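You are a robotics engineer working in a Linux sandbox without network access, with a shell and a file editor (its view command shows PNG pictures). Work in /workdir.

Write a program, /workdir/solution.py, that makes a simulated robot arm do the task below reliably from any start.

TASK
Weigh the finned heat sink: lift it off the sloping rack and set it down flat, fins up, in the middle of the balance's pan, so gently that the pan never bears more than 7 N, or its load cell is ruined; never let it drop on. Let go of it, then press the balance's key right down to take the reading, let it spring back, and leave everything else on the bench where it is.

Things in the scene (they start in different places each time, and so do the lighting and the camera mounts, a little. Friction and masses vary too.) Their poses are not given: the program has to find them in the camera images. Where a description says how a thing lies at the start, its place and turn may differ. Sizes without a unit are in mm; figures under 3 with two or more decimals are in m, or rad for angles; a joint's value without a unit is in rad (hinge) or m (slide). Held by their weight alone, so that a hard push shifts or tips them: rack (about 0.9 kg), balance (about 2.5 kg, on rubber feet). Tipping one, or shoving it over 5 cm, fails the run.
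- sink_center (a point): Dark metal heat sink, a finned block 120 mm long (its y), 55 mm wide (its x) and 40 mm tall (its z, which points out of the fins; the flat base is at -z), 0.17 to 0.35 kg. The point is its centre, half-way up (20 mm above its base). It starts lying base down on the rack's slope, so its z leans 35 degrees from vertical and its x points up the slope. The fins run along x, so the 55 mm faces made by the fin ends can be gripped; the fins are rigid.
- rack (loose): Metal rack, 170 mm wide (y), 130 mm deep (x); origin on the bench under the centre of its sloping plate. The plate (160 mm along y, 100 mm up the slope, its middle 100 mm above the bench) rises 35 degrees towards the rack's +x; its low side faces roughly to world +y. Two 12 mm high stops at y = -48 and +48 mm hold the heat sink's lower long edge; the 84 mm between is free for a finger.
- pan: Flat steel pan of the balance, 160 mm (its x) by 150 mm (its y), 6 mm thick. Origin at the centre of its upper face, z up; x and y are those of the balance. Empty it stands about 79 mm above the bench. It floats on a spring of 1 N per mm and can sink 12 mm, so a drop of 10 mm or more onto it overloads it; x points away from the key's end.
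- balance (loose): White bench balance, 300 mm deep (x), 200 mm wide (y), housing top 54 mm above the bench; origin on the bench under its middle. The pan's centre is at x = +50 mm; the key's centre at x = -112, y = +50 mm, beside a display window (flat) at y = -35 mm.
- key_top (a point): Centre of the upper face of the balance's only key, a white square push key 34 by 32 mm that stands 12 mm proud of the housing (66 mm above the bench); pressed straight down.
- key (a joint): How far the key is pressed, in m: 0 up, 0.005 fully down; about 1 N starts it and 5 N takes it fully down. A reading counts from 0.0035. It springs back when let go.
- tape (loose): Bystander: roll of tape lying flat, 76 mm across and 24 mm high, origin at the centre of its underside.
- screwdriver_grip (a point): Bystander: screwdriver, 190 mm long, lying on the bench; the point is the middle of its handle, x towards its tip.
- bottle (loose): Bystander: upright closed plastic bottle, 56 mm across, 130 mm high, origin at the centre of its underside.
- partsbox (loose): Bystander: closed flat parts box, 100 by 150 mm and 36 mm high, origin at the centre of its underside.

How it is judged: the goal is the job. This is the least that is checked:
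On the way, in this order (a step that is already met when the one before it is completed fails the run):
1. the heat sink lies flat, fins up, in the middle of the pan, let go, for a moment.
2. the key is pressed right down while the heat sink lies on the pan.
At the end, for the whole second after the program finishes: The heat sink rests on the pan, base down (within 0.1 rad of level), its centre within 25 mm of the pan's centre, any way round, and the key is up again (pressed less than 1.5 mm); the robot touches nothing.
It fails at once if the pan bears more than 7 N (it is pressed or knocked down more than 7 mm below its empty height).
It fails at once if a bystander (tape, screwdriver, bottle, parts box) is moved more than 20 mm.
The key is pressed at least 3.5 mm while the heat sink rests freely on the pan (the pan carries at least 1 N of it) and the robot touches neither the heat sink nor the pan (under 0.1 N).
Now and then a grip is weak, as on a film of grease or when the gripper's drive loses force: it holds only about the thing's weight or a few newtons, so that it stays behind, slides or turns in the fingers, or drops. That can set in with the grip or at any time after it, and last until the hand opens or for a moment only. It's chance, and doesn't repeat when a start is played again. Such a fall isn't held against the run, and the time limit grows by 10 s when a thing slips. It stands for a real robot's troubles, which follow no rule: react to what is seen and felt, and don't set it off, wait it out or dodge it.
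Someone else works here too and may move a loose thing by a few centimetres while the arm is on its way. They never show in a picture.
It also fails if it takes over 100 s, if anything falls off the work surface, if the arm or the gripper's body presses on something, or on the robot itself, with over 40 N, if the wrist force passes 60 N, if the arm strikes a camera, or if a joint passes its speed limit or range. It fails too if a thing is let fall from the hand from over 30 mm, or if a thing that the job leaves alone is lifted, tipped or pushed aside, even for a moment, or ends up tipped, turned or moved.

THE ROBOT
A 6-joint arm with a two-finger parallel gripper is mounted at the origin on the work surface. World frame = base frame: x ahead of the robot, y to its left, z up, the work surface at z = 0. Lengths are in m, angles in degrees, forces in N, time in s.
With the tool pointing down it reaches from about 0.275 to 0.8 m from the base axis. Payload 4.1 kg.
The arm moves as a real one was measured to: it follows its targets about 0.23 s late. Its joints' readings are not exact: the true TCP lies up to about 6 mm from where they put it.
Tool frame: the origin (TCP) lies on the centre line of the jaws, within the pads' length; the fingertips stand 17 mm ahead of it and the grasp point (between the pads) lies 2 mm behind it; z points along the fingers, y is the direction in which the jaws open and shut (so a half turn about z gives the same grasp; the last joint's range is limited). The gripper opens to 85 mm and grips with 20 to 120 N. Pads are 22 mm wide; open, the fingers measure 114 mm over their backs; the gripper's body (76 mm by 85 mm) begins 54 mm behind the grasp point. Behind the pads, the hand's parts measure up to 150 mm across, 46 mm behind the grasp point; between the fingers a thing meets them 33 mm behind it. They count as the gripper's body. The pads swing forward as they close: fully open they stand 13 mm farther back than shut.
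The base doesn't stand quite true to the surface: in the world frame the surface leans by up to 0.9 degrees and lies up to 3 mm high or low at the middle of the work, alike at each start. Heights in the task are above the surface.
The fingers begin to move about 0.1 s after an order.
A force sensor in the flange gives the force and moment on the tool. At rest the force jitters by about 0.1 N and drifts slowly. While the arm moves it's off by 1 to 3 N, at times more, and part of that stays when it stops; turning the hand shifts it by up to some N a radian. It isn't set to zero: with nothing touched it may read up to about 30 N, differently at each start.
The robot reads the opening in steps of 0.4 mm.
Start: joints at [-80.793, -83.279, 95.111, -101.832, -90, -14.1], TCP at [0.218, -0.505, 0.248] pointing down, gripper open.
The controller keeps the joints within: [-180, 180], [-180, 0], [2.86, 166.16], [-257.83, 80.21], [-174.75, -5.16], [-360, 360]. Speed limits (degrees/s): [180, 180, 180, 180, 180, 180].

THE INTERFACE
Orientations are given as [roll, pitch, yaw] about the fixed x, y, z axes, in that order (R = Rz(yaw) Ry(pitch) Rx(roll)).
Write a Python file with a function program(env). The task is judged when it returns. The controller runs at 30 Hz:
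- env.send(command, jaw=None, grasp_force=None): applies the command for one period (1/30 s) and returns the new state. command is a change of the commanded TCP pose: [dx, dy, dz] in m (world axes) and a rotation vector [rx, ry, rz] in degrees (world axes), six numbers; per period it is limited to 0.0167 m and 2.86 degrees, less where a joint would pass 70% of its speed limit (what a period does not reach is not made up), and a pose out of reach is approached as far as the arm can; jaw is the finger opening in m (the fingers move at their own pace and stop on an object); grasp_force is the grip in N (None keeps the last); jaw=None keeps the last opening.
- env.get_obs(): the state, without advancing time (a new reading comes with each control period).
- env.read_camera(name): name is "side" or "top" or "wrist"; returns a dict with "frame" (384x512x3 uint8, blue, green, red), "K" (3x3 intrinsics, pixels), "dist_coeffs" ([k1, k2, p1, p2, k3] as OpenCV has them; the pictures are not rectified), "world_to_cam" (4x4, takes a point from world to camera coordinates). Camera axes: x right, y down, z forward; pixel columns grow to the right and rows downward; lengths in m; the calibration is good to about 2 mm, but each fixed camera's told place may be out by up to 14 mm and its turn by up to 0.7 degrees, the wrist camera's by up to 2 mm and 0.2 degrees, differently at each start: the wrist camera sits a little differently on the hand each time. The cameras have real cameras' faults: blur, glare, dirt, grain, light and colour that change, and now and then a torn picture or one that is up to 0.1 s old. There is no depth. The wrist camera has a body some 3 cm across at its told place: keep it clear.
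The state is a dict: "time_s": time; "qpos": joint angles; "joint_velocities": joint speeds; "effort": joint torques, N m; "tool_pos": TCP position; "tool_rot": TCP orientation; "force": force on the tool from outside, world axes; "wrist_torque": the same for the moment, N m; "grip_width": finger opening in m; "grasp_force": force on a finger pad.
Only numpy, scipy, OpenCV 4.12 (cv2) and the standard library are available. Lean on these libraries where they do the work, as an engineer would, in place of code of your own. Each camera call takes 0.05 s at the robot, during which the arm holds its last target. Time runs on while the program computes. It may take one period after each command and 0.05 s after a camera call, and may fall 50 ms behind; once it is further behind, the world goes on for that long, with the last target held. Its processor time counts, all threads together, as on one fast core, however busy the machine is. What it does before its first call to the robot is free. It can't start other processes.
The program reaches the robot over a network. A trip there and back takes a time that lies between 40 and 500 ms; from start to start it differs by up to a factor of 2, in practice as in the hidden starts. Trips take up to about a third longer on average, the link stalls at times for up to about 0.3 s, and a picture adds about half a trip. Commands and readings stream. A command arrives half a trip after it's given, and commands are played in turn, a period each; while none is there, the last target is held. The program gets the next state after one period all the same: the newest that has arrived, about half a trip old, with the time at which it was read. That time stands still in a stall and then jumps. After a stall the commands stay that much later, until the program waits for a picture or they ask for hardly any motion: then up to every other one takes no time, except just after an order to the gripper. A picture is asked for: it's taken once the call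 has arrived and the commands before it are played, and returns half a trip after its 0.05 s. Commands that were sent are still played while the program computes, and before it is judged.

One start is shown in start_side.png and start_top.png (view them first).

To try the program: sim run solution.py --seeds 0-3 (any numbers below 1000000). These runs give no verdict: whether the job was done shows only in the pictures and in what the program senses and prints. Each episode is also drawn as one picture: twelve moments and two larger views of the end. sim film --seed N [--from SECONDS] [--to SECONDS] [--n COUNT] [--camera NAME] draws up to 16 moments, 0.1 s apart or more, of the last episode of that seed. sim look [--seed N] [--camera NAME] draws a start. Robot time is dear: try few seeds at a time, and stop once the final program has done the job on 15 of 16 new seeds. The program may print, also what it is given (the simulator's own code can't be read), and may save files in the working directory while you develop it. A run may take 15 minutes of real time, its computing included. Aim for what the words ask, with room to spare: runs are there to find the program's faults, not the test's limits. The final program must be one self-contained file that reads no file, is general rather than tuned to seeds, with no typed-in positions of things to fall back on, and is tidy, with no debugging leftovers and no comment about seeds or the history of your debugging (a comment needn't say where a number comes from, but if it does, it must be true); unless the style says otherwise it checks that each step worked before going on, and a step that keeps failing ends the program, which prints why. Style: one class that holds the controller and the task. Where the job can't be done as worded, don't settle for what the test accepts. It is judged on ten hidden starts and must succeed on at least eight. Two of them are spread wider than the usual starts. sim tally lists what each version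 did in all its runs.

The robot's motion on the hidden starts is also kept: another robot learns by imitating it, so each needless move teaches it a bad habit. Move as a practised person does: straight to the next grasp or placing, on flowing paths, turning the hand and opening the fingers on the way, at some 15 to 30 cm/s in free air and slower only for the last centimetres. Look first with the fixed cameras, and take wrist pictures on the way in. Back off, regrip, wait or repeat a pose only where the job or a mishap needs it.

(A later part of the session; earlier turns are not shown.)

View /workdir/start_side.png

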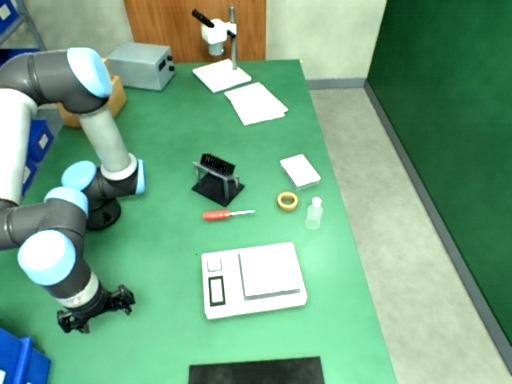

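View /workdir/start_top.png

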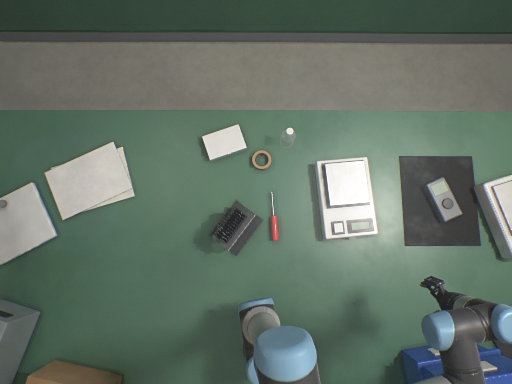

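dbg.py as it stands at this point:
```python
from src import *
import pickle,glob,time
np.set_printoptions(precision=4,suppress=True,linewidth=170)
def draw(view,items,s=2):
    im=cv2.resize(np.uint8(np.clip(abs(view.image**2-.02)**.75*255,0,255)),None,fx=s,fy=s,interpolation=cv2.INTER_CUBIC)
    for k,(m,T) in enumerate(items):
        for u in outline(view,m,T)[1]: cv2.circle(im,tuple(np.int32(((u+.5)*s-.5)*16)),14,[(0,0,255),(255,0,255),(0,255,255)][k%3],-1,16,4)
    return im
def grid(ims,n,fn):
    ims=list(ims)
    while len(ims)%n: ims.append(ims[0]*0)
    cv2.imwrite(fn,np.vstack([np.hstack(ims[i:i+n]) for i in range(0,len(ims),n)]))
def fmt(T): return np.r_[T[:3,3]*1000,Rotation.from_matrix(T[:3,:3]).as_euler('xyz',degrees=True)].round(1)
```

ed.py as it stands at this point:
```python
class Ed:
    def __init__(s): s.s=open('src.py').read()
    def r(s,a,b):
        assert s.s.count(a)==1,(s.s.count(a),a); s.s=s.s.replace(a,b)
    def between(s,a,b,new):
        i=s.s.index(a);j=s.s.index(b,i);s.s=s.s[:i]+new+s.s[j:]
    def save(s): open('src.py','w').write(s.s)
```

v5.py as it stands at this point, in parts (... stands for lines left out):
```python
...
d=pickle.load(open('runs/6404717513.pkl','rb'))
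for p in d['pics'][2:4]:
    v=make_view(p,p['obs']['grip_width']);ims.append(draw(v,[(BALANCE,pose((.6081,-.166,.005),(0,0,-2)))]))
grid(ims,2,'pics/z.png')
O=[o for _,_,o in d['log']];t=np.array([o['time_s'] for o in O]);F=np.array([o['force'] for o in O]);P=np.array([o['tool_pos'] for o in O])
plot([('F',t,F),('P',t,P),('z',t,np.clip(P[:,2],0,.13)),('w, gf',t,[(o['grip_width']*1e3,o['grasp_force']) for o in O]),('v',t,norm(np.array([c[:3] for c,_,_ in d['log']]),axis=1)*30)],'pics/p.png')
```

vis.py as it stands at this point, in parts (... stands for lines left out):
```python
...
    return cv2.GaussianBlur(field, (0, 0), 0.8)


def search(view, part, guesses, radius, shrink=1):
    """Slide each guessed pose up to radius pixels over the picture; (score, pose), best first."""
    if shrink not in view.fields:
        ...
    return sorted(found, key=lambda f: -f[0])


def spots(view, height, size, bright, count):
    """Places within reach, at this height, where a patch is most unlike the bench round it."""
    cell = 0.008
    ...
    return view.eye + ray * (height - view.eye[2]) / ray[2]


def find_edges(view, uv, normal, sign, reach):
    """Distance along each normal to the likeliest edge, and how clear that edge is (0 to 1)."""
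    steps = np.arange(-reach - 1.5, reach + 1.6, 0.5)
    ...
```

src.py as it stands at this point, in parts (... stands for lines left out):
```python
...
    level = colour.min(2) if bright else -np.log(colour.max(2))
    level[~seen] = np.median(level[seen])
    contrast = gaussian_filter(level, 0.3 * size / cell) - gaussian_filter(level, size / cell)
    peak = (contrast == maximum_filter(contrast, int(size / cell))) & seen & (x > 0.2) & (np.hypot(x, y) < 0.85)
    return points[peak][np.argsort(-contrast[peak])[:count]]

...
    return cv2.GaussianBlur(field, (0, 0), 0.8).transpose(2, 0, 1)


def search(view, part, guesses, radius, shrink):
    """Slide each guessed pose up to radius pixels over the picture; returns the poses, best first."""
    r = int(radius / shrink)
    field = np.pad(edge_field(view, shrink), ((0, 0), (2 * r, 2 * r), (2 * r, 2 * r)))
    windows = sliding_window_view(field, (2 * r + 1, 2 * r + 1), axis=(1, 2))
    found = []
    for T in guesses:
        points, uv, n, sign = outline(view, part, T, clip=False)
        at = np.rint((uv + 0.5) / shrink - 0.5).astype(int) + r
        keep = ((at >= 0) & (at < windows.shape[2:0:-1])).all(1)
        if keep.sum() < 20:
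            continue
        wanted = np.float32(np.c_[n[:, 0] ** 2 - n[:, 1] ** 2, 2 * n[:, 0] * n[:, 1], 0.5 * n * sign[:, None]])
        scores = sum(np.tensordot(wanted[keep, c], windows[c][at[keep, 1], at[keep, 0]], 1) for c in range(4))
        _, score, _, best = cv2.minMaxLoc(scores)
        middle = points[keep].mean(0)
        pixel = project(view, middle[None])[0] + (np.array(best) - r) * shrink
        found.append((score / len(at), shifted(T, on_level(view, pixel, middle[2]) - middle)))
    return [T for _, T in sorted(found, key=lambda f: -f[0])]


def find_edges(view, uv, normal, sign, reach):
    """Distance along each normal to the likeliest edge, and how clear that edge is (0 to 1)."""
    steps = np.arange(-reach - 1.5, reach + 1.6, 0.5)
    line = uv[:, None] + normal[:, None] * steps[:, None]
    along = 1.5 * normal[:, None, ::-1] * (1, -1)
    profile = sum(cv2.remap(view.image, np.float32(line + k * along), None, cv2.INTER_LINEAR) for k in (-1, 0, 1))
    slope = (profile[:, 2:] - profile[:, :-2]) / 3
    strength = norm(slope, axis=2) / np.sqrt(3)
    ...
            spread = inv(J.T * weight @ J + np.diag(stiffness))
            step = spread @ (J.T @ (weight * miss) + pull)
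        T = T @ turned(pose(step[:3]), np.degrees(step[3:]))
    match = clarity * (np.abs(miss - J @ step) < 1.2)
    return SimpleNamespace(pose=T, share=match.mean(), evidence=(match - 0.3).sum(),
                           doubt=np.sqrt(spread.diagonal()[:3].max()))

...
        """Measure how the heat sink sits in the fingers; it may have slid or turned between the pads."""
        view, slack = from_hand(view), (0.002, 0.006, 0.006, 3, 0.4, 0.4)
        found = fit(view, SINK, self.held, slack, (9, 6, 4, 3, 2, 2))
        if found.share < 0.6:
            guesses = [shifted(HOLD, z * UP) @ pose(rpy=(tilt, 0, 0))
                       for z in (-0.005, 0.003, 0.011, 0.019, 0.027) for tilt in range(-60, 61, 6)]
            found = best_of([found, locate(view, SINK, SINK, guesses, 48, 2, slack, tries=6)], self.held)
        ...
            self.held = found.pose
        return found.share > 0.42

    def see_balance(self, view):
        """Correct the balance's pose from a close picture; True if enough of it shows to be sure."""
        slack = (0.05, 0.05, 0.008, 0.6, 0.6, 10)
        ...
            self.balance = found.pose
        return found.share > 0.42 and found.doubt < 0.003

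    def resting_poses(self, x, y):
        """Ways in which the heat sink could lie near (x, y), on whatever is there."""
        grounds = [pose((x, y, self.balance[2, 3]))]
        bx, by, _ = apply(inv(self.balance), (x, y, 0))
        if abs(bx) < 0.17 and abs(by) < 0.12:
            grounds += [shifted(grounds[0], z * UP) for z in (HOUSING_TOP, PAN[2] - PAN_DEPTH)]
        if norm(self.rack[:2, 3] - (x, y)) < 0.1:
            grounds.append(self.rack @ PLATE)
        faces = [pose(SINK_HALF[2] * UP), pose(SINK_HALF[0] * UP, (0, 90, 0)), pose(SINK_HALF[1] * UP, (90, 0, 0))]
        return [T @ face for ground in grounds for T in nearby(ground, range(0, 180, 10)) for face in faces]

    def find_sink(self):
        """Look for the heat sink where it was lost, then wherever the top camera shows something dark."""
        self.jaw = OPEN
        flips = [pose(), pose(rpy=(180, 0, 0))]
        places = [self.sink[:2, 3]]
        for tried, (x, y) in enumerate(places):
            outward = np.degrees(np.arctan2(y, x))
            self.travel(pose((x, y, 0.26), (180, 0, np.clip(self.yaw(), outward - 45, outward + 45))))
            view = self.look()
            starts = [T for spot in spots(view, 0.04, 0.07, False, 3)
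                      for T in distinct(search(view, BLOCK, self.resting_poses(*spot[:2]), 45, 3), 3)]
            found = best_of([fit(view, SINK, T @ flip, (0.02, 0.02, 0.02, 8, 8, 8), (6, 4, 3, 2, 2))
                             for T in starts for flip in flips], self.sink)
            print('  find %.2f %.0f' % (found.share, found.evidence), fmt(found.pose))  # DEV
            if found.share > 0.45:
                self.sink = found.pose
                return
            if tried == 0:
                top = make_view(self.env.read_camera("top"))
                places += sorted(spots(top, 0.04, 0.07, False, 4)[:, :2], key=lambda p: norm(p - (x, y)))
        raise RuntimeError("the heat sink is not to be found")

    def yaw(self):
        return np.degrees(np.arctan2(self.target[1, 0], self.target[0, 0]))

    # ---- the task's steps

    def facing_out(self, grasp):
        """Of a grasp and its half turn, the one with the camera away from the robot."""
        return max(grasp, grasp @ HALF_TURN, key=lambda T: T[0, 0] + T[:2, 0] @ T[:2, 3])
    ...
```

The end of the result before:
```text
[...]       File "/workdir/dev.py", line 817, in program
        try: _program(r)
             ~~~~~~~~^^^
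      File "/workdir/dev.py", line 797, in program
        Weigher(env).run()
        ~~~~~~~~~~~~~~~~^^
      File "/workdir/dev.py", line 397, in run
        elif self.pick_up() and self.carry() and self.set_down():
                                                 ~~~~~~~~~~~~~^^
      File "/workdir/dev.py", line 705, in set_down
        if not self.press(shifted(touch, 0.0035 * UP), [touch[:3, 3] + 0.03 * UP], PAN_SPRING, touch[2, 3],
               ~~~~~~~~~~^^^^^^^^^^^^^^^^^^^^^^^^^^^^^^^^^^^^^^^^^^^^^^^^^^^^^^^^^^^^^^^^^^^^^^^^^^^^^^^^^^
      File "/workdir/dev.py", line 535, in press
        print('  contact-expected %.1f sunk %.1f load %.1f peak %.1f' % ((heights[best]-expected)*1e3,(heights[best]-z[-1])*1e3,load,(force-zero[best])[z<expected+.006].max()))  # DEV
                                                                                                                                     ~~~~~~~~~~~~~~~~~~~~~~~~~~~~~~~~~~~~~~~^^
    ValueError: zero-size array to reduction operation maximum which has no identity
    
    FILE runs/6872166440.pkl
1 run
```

```bash
cd /workdir; cat > v6.py <<'E'
from dbg import *
import sys
ims=[]
for f in sys.argv[1:]:
    ims+=[p['frame'].copy() for p in pickle.load(open(f,'rb'))['pics']]
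for i,im in enumerate(ims): cv2.putText(im,str(i),(5,20),0,.7,(0,0,255),2)
grid(ims,4,'pics/z.png')
E
python3 v6.py runs/6662266609.pkl runs/6872166440.pkl runs/6743080043.pkl; cp pics/z.png pics/z1.png; python3 v6.py runs/6822960673.pkl; sim film --seed 11 --from 5.5 --to 11.8 --n 12
```

View /workdir/pics/z1.png

View /workdir/pics/z.png

```text
picture: /workdir/pics/part_0_11.png
```

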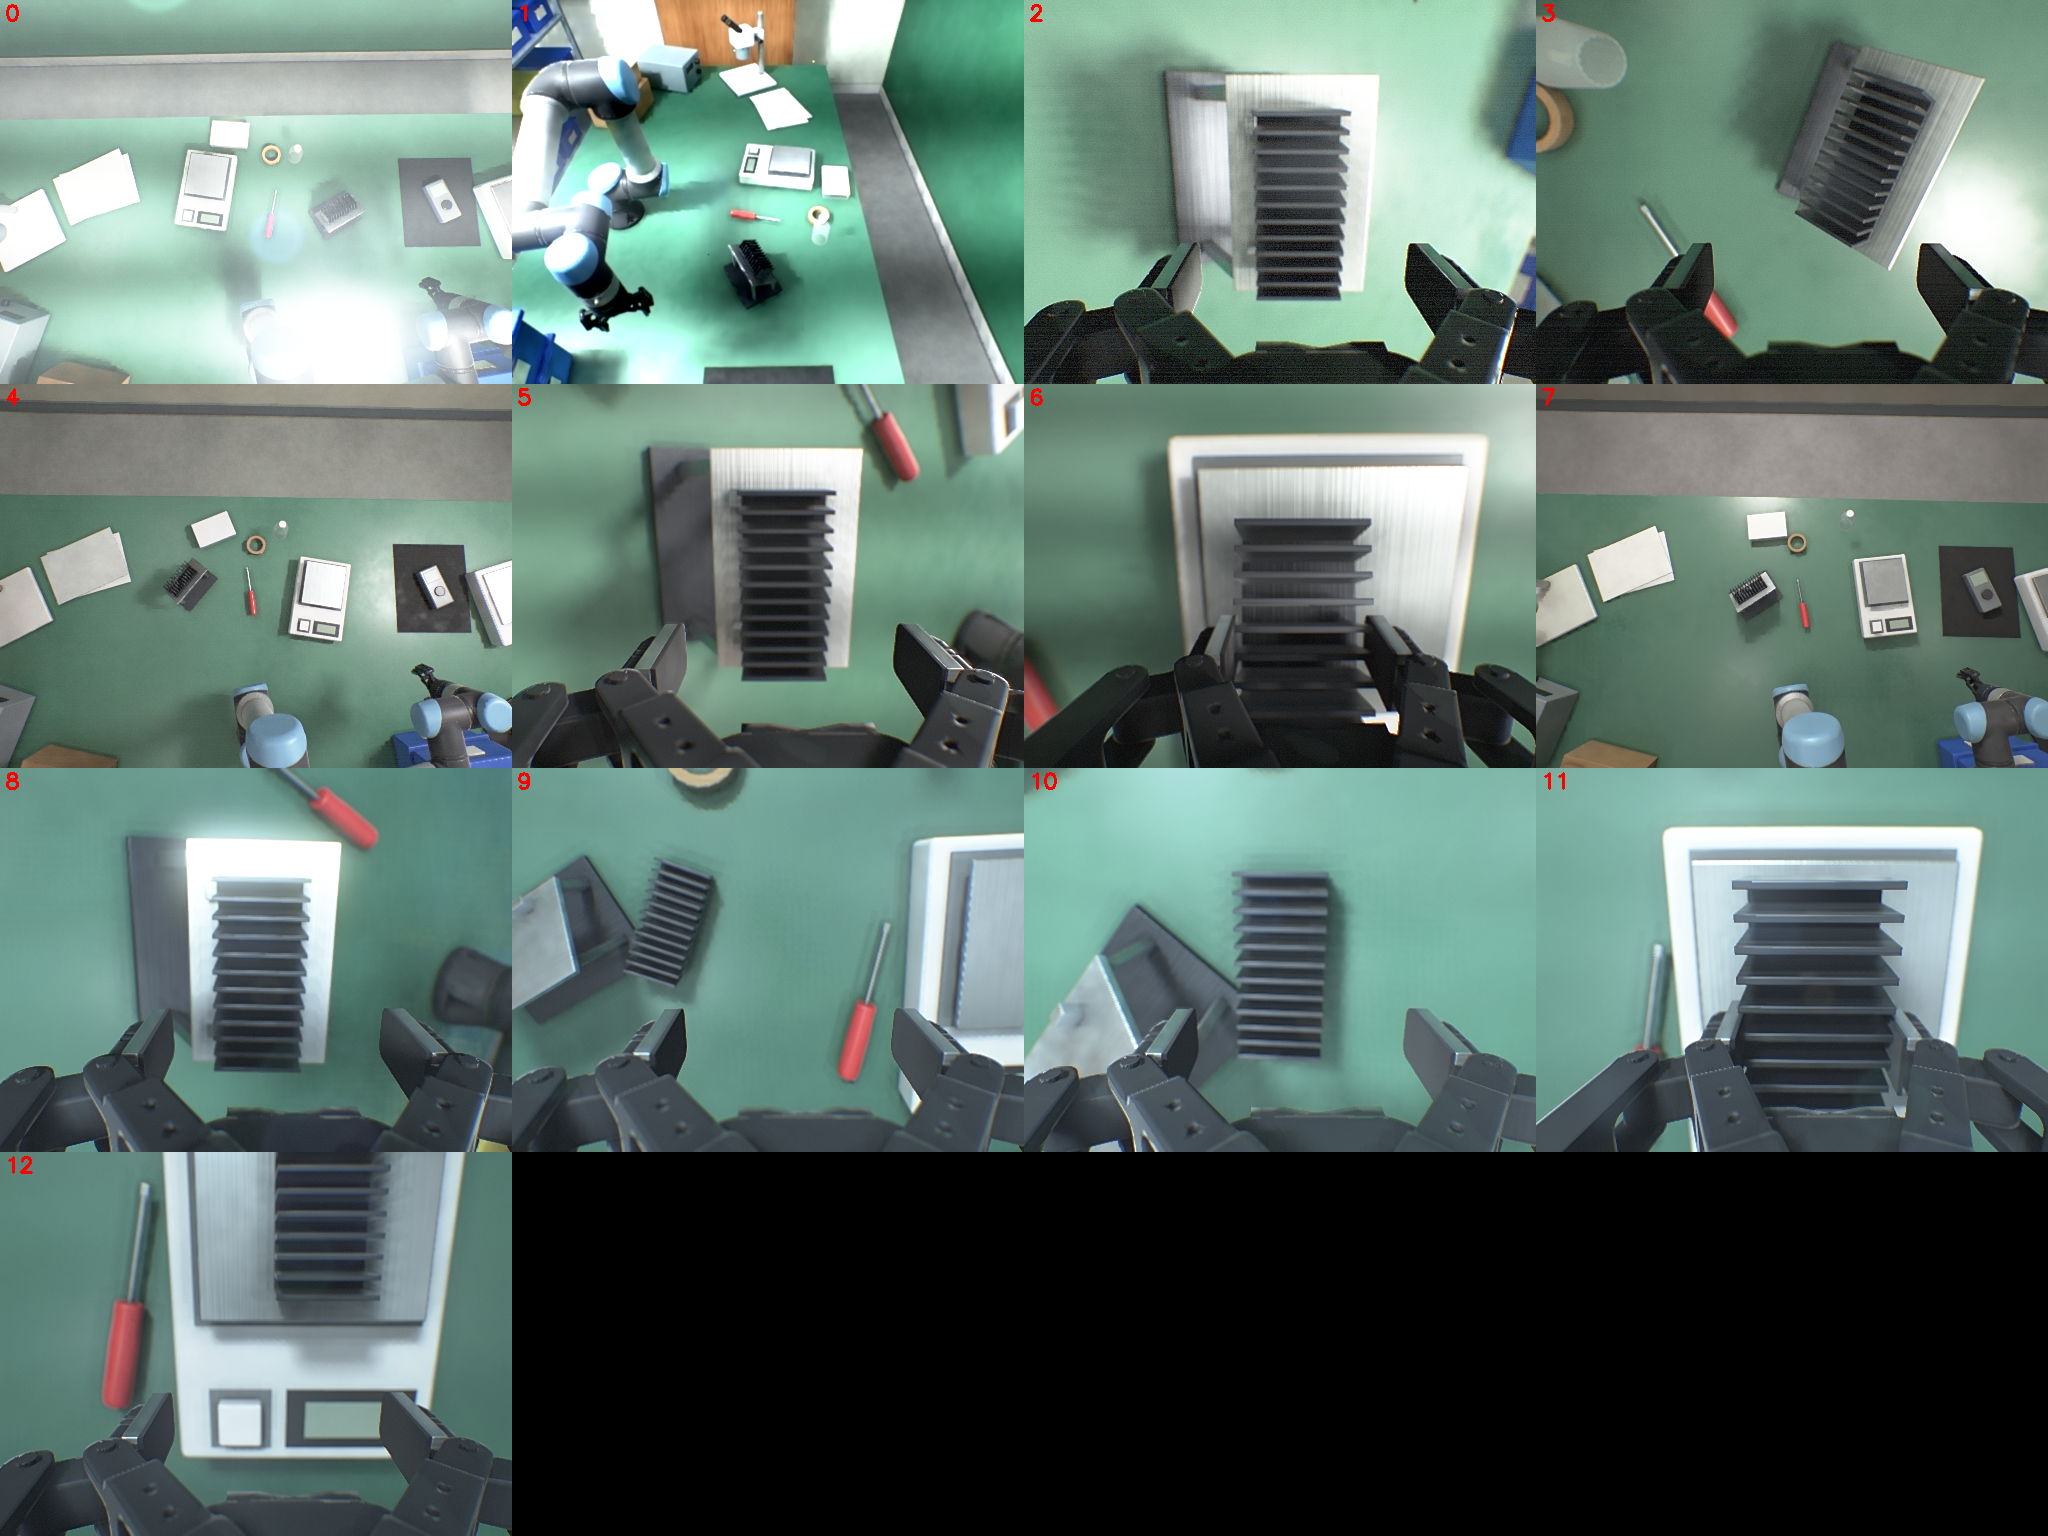

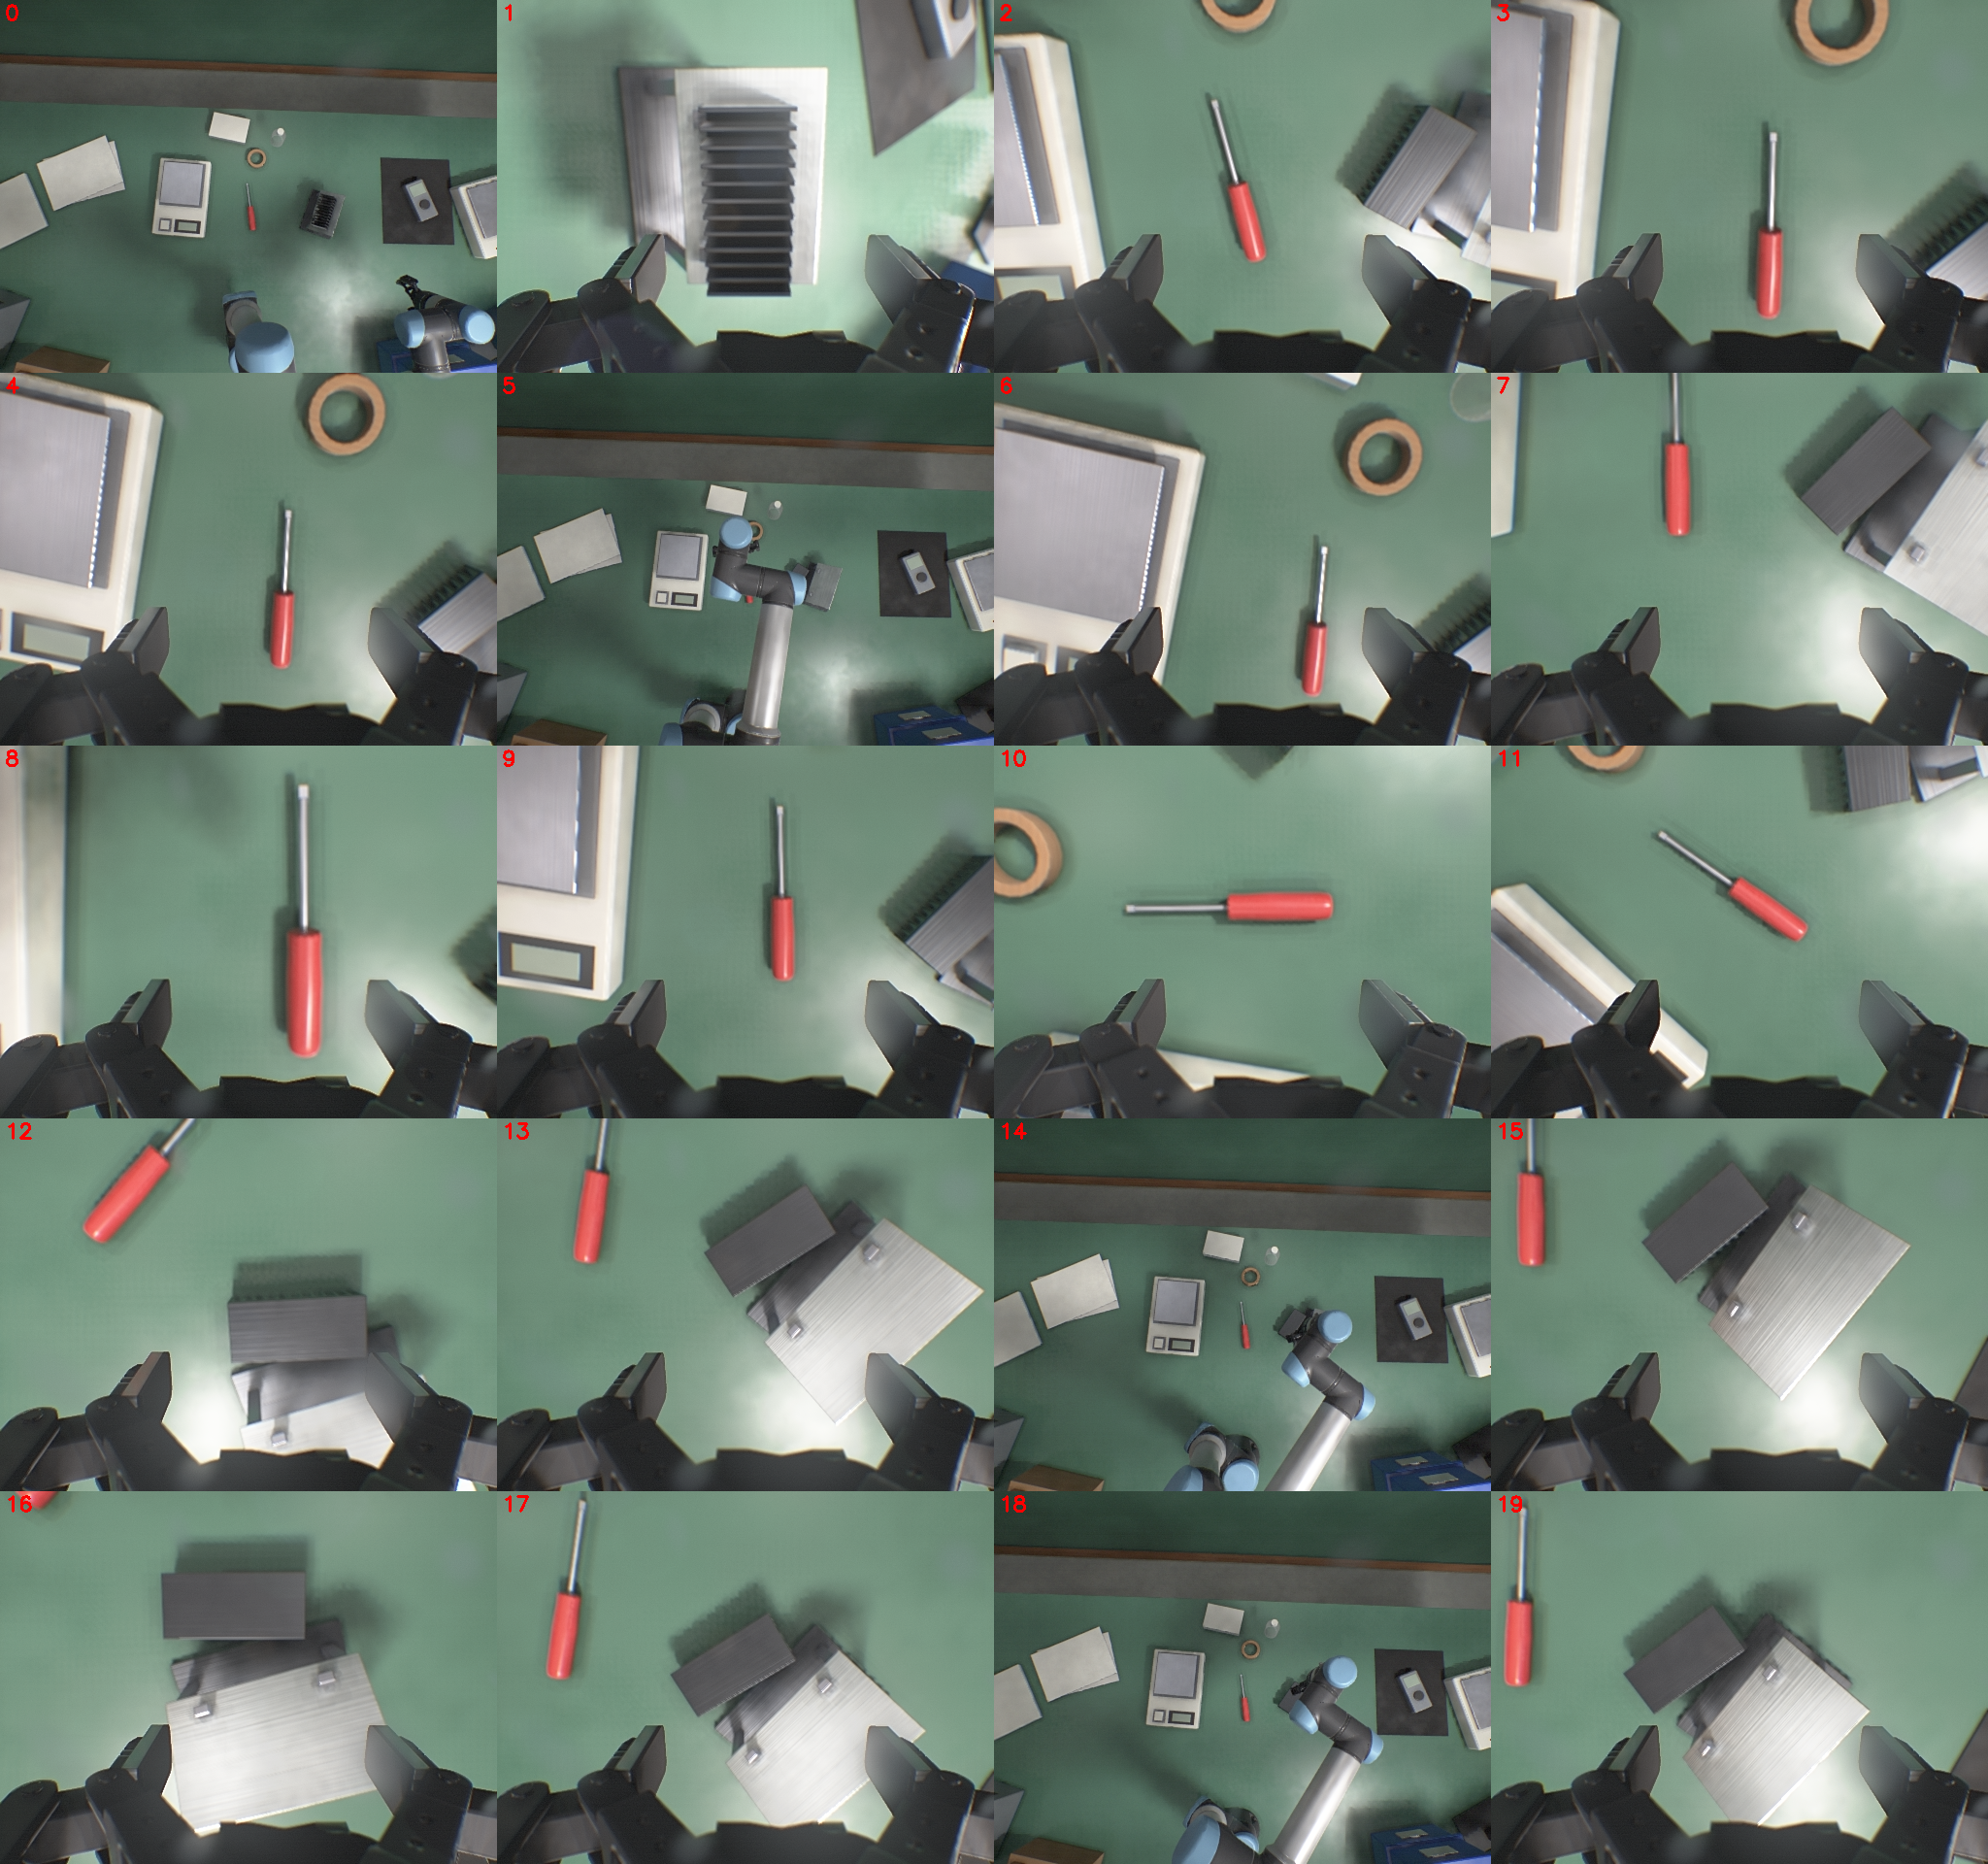

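```bash
cd /workdir; python3 - <<'E'
from ed import Ed
e=Ed()
e.r('''def spots(''','''def rarity(uv):
    """Weights by which edge points that fall on the same pixels count only once."""
    _, cell, count = np.unique((uv // 3) @ (1, 4096), return_inverse=True, return_counts=True)
    return 1 / count[cell]


def greyness(view, sink):
    """Share of the heat sink's silhouette that is in view and has no colour to speak of."""
    hull = cv2.convexHull(np.int32(project(view, apply(sink, CORNERS * SINK_HALF))))
    inside = cv2.fillConvexPoly(np.zeros_like(view.free), hull, 1) & view.free
    if inside.sum() < 0.4 * cv2.contourArea(hull):
        return 0.0
    blue, green, red = view.image[inside > 0].T
    return np.mean(np.abs(2 * green - blue - red) < 0.1 * green)


def spots(''')
e.between("def search(","def find_edges",'''def search(view, part, guesses, radius, shrink):
    """Slide each guessed pose over the picture; returns the poses found, best first.

    radius is in pixels: one number, or one for across and one for down the picture.
    """
    r = (np.ones(2) * radius / shrink).astype(int)
    field = np.pad(edge_field(view, shrink), ((0, 0), (2 * r[1],) * 2, (2 * r[0],) * 2))
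    windows = sliding_window_view(field, tuple(2 * r[::-1] + 1), axis=(1, 2))
    found = []
    for T in guesses:
        points, uv, n, sign = outline(view, part, T, clip=False)
        at = np.rint((uv + 0.5) / shrink - 0.5).astype(int) + r
        keep = ((at >= 0) & (at < windows.shape[2:0:-1])).all(1)
        if keep.sum() < 20:
            continue
        weight = rarity(uv)[:, None]
        wanted = np.c_[n[:, 0] ** 2 - n[:, 1] ** 2, 2 * n[:, 0] * n[:, 1], 0.5 * n * sign[:, None]]
        wanted = np.float32(wanted * weight / np.sqrt(weight.sum()))[keep]
        scores = sum(np.tensordot(wanted[:, c], windows[c][at[keep, 1], at[keep, 0]], 1) for c in range(4))
        _, score, _, best = cv2.minMaxLoc(scores)
        middle = points[keep].mean(0)
        pixel = project(view, middle[None])[0] + (np.array(best) - r) * shrink
        found.append((score, shifted(T, on_level(view, pixel, middle[2]) - middle)))
    return [T for _, T in sorted(found, key=lambda f: -f[0])]


''')
e.r('''    match = clarity * (np.abs(miss - J @ step) < 1.2)
    return SimpleNamespace(pose=T, share=match.mean(), evidence=(match - 0.3).sum(),''','''    match, weight = clarity * (np.abs(miss - J @ step) < 1.2), rarity(uv)
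    return SimpleNamespace(pose=T, share=np.average(match, weights=weight), evidence=(match - 0.3) @ weight,''')
e.r("& seen & (x > 0.2) & (np.hypot(x, y) < 0.85)","& seen\n    peak &= (x > 0.25) & (np.abs(y) < 0.52) & (np.hypot(x, y) < 0.85)")
e.between("        if found.share < 0.6:\n            guesses = [shifted(HOLD","    def see_balance",'''        if found.share < 0.68:
            guesses = [shifted(HOLD, z * UP) @ pose(rpy=(tilt, 0, 0))
                       for z in np.arange(-0.008, 0.028, 0.005) for tilt in range(-45, 46, 5)]
            found = best_of([found, locate(view, SINK, SINK, guesses, (6, 70), 2, slack, tries=6)], None)
        print('  held %.2f' % found.share, fmt(found.pose))  # DEV
        if found.share > 0.5:
            self.held = found.pose
        return found.share > 0.5

''')
e.between("    def resting_poses","    def yaw(",'''    def resting_poses(self, x, y):
        """Ways in which the heat sink could lie near (x, y), on whatever is there."""
        grounds = [pose((x, y, self.balance[2, 3]))]
        bx, by, _ = apply(inv(self.balance), (x, y, 0))
        if abs(bx) < 0.17 and abs(by) < 0.12:
            grounds += [shifted(grounds[0], z * UP) for z in (HOUSING_TOP, PAN[2])]
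        faces = [pose(SINK_HALF[2] * UP), pose(SINK_HALF[0] * UP, (0, 90, 0))]
        return [[T @ face for T in nearby(ground, range(0, 180, 8))] for ground in grounds for face in faces]

    def see_fallen(self, view):
        """Find the heat sink anywhere in a wrist picture, on the rack or on any of its long faces."""
        starts = search(view, SINK, nearby(self.rack @ SEAT, range(-40, 41, 5)), 40, 2)[:3]
        for spot in spots(view, 0.04, 0.07, False, 3):
            for guesses in self.resting_poses(*spot[:2]):
                for T in distinct(search(view, BLOCK, guesses, 54, 3), 2):
                    starts += [T, T @ pose(rpy=(180, 0, 0))]
        fits = [fit(view, SINK, T, (0.02, 0.02, 0.006, 4, 4, 8)) for T in starts if greyness(view, T) > 0.7]
        found = best_of([f for f in fits if greyness(view, f.pose) > 0.85 and f.share > 0.42], self.sink)
        for f in sorted(fits,key=lambda f:-f.evidence)[:3]: print('    cand %.2f %.0f %.2f' % (f.share, f.evidence, greyness(view,f.pose)), fmt(f.pose))  # DEV
        print('  find %.2f %.0f' % (found.share, found.evidence), fmt(found.pose))  # DEV
        if found.evidence > 15:
            self.sink = found.pose
        return found.evidence > 15

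    def find_sink(self):
        """Look for the heat sink where it was lost, then wherever the top camera shows something dark."""
        self.jaw = OPEN
        places = [self.sink[:2, 3]]
        for tried, (x, y) in enumerate(places):
            outward = np.degrees(np.arctan2(y, x))
            self.travel(pose((x, y, 0.26), (180, 0, np.clip(self.yaw(), outward - 45, outward + 45))))
            if self.see_fallen(self.look()):
                return
            if tried == 0:
                top = make_view(self.env.read_camera("top"))
                places += [self.rack[:2, 3], *spots(top, 0.04, 0.07, False, 3)[:, :2]]
        raise RuntimeError("the heat sink is not to be found")

''')
e.save()
E
cat > off.py <<'E'
from dbg import *
import src; src.fmt=fmt
def W(rack=None,bal=None):
    w=Weigher.__new__(Weigher);w.rack=rack;w.balance=bal;w.sink=None if rack is None else rack@SEAT;w.held=HOLD;return w
def P(f): return pickle.load(open('runs/%s.pkl'%f,'rb'))['pics']
def V(p): return make_view(p,p['obs']['grip_width'])
def T(x,y,z,a): return pose((x/1e3,y/1e3,z/1e3),(0,0,a))
E
cat > t4.py <<'E'
from off import *
w=W();t=time.process_time();w.see_held(V(P(6872166440)[2]));print(time.process_time()-t)
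ims=[]
for f,rk,bl,ii in ((6662266609,T(503.7,-277.4,4.5,-149.8),T(587,229,5,-8),[3]),(6743080043,T(514,181.4,.5,-145.7),T(521,-317,3,7.6),[2,3,5]),(6822960673,T(482,-287.7,3,-108.5),T(537,259,6,-3.3),[2,4,7,9,10,12,13,15,16,17,19])):
    for i in ii:
        w=W(rk,bl);v=V(P(f)[i]);t=time.process_time();print(f,i);ok=w.see_fallen(v);print(round(time.process_time()-t,2));ims.append(draw(v,[(SINK,w.sink)] if ok else [],1))
grid(ims,4,'pics/z.png')
v=make_view(P(6662266609)[0]);print(spots(v,.12,.08,False,6))
E
OMP_NUM_THREADS=1 python3 t4.py
```

View /workdir/pics/z.png

```text
  held 0.75 [-12.7  -0.2  11.1 161.4  -0.   90. ]
0.649078888
6662266609 3
    cand 0.65 153 0.99 [ 512.4 -265.7  122.2    1.1  -36.  -151. ]
    cand 0.65 152 0.99 [ 512.4 -265.7  122.1    1.   -36.  -151. ]
    cand 0.52 95 0.99 [ 510.8 -265.6  122.    -0.9  -35.4 -147.8]
  find 0.65 153 [ 512.4 -265.7  122.2    1.1  -36.  -151. ]
0.73
6743080043 2
    cand 0.57 72 0.87 [551.2  39.5  26.2   2.2  -5.7  75.2]
    cand 0.41 36 0.73 [550.2  32.4  27.2   1.5   4.1  79.3]
    cand 0.55 30 0.86 [550.7  40.3  20.7 177.4  -5.2  75.3]
  find 0.57 72 [551.2  39.5  26.2   2.2  -5.7  75.2]
0.68
6743080043 3
    cand 0.35 5 0.80 [ 549.2   36.3   22.6 -179.9    0.5   77.2]
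    cand 0.23 -17 0.78 [546.2  73.4  18.9 179.2   1.4 165.8]
    cand 0.23 -20 0.79 [ 542.2   68.8   37.4   82.    87.3 -110.1]
  find 0.00 -inf [ 524.2  188.3  116.3    0.   -35.  -145.7]
0.69
6743080043 5
    cand 0.61 27 1.00 [ 517.5 -329.8   68.9  179.5   -0.6    7.8]
    cand 0.56 23 1.00 [ 522.5 -312.8  101.4 -179.7    0.7    7.5]
    cand 0.43 12 1.00 [ 537.  -350.    24.2 -179.3   -0.1    8.2]
  find 0.61 27 [ 517.5 -329.8   68.9  179.5   -0.6    7.8]
0.97
6822960673 2
    cand 0.25 -16 0.69 [ 518.5 -188.7   21.4   33.9   88.1  -89.8]
    cand 0.21 -37 0.72 [ 520.6 -184.8   34.3 -158.7   85.4 -101.5]
    cand 0.14 -50 0.71 [ 520.6 -184.8   33.4  -10.3   88.7 -143.9]
  find 0.00 -inf [ 485.9 -276.   118.8    0.   -35.  -108.5]
0.39
6822960673 4
  find 0.00 -inf [ 485.9 -276.   118.8    0.   -35.  -108.5]
0.26
6822960673 7
    cand 0.22 -18 0.99 [ 491.2 -239.2   25.3 -179.8   -0.1   71.4]
    cand 0.18 -25 0.97 [ 472.  -253.1  117.6   -0.4  -30.5 -108.6]
    cand 0.18 -26 0.97 [ 472.5 -252.1  119.3    0.   -30.4 -108.8]
  find 0.00 -inf [ 485.9 -276.   118.8    0.   -35.  -108.5]
0.49
6822960673 9
    cand 0.26 -8 0.85 [ 550.4  180.9   25.6 -179.8   -2.8   87.6]
    cand 0.24 -10 0.85 [ 574.8  179.9   25.6 -179.2   -2.8   87.9]
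    cand 0.18 -36 0.96 [ 579.4  184.6   23.5  154.7   89.7 -117.6]
  find 0.00 -inf [ 485.9 -276.   118.8    0.   -35.  -108.5]
0.62
6822960673 10
  find 0.00 -inf [ 485.9 -276.   118.8    0.   -35.  -108.5]
0.24
6822960673 12
    cand 0.11 -26 1.00 [ 497.5 -241.   117.5   19.6  -29.6 -144.1]
    cand 0.19 -36 0.82 [ 516.3 -187.4   28.1  -47.9   84.4 -172.7]
    cand 0.14 -57 0.83 [ 516.8 -187.8   30.7  147.    85.  -157.2]
  find 0.00 -inf [ 485.9 -276.   118.8    0.   -35.  -108.5]
0.36
6822960673 13
    cand 0.42 13 1.00 [ 504.9 -262.4   25.6 -179.6    9.2   56.1]
    cand 0.27 -5 0.91 [ 523.  -241.2   26.1  179.9   -0.2   72.1]
    cand 0.21 -24 1.00 [ 505.1 -262.9   26.5    0.1    9.4   56.6]
  find 0.00 -inf [ 485.9 -276.   118.8    0.   -35.  -108.5]
0.65
6822960673 15
    cand 0.39 8 0.82 [ 530.3 -236.7   25.6 -180.    -0.    71.8]
    cand 0.23 -21 0.85 [ 526.5 -241.6   33.9 -102.2   87.3  -30.2]
    cand 0.20 -24 0.77 [ 534.8 -240.4   25.8   -0.3    5.7   71.7]
  find 0.00 -inf [ 485.9 -276.   118.8    0.   -35.  -108.5]
0.51
6822960673 16
    cand 0.40 10 0.98 [ 504.6 -260.8   26.7  179.9    8.2   56. ]
    cand 0.30 -0 0.90 [ 523.4 -240.7   25.7 -179.8    0.    72.2]
    cand 0.18 -34 0.98 [ 503.7 -260.4   26.7    0.2    8.4   56.1]
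  find 0.00 -inf [ 485.9 -276.   118.8    0.   -35.  -108.5]
0.64
6822960673 17
    cand 0.20 -36 0.94 [ 523.  -246.5   29.    18.7   89.2   91.2]
    cand 0.18 -39 1.00 [ 512.1 -265.4   35.    20.    87.8 -103.8]
    cand 0.15 -47 0.93 [ 524.6 -242.9   42.6   12.8   88.   -94.8]
  find 0.00 -inf [ 485.9 -276.   118.8    0.   -35.  -108.5]
0.49
6822960673 19
    cand 0.47 19 0.97 [ 501.2 -259.    26.2  179.9    8.7   56.5]
    cand 0.43 16 0.93 [ 546.9 -306.5   26.  -179.7   -0.2  161.5]
    cand 0.27 -9 1.00 [ 511.3 -282.4   51.1  169.8   80.  -118.1]
  find 0.47 19 [ 501.2 -259.    26.2  179.9    8.7   56.5]
0.67
[[ 0.268  0.098  0.12 ]
 [ 0.524 -0.278  0.12 ]
 [ 0.732  0.218  0.12 ]
 [ 0.668  0.33   0.12 ]
 [ 0.676  0.458  0.12 ]
 [ 0.692 -0.022  0.12 ]]
```

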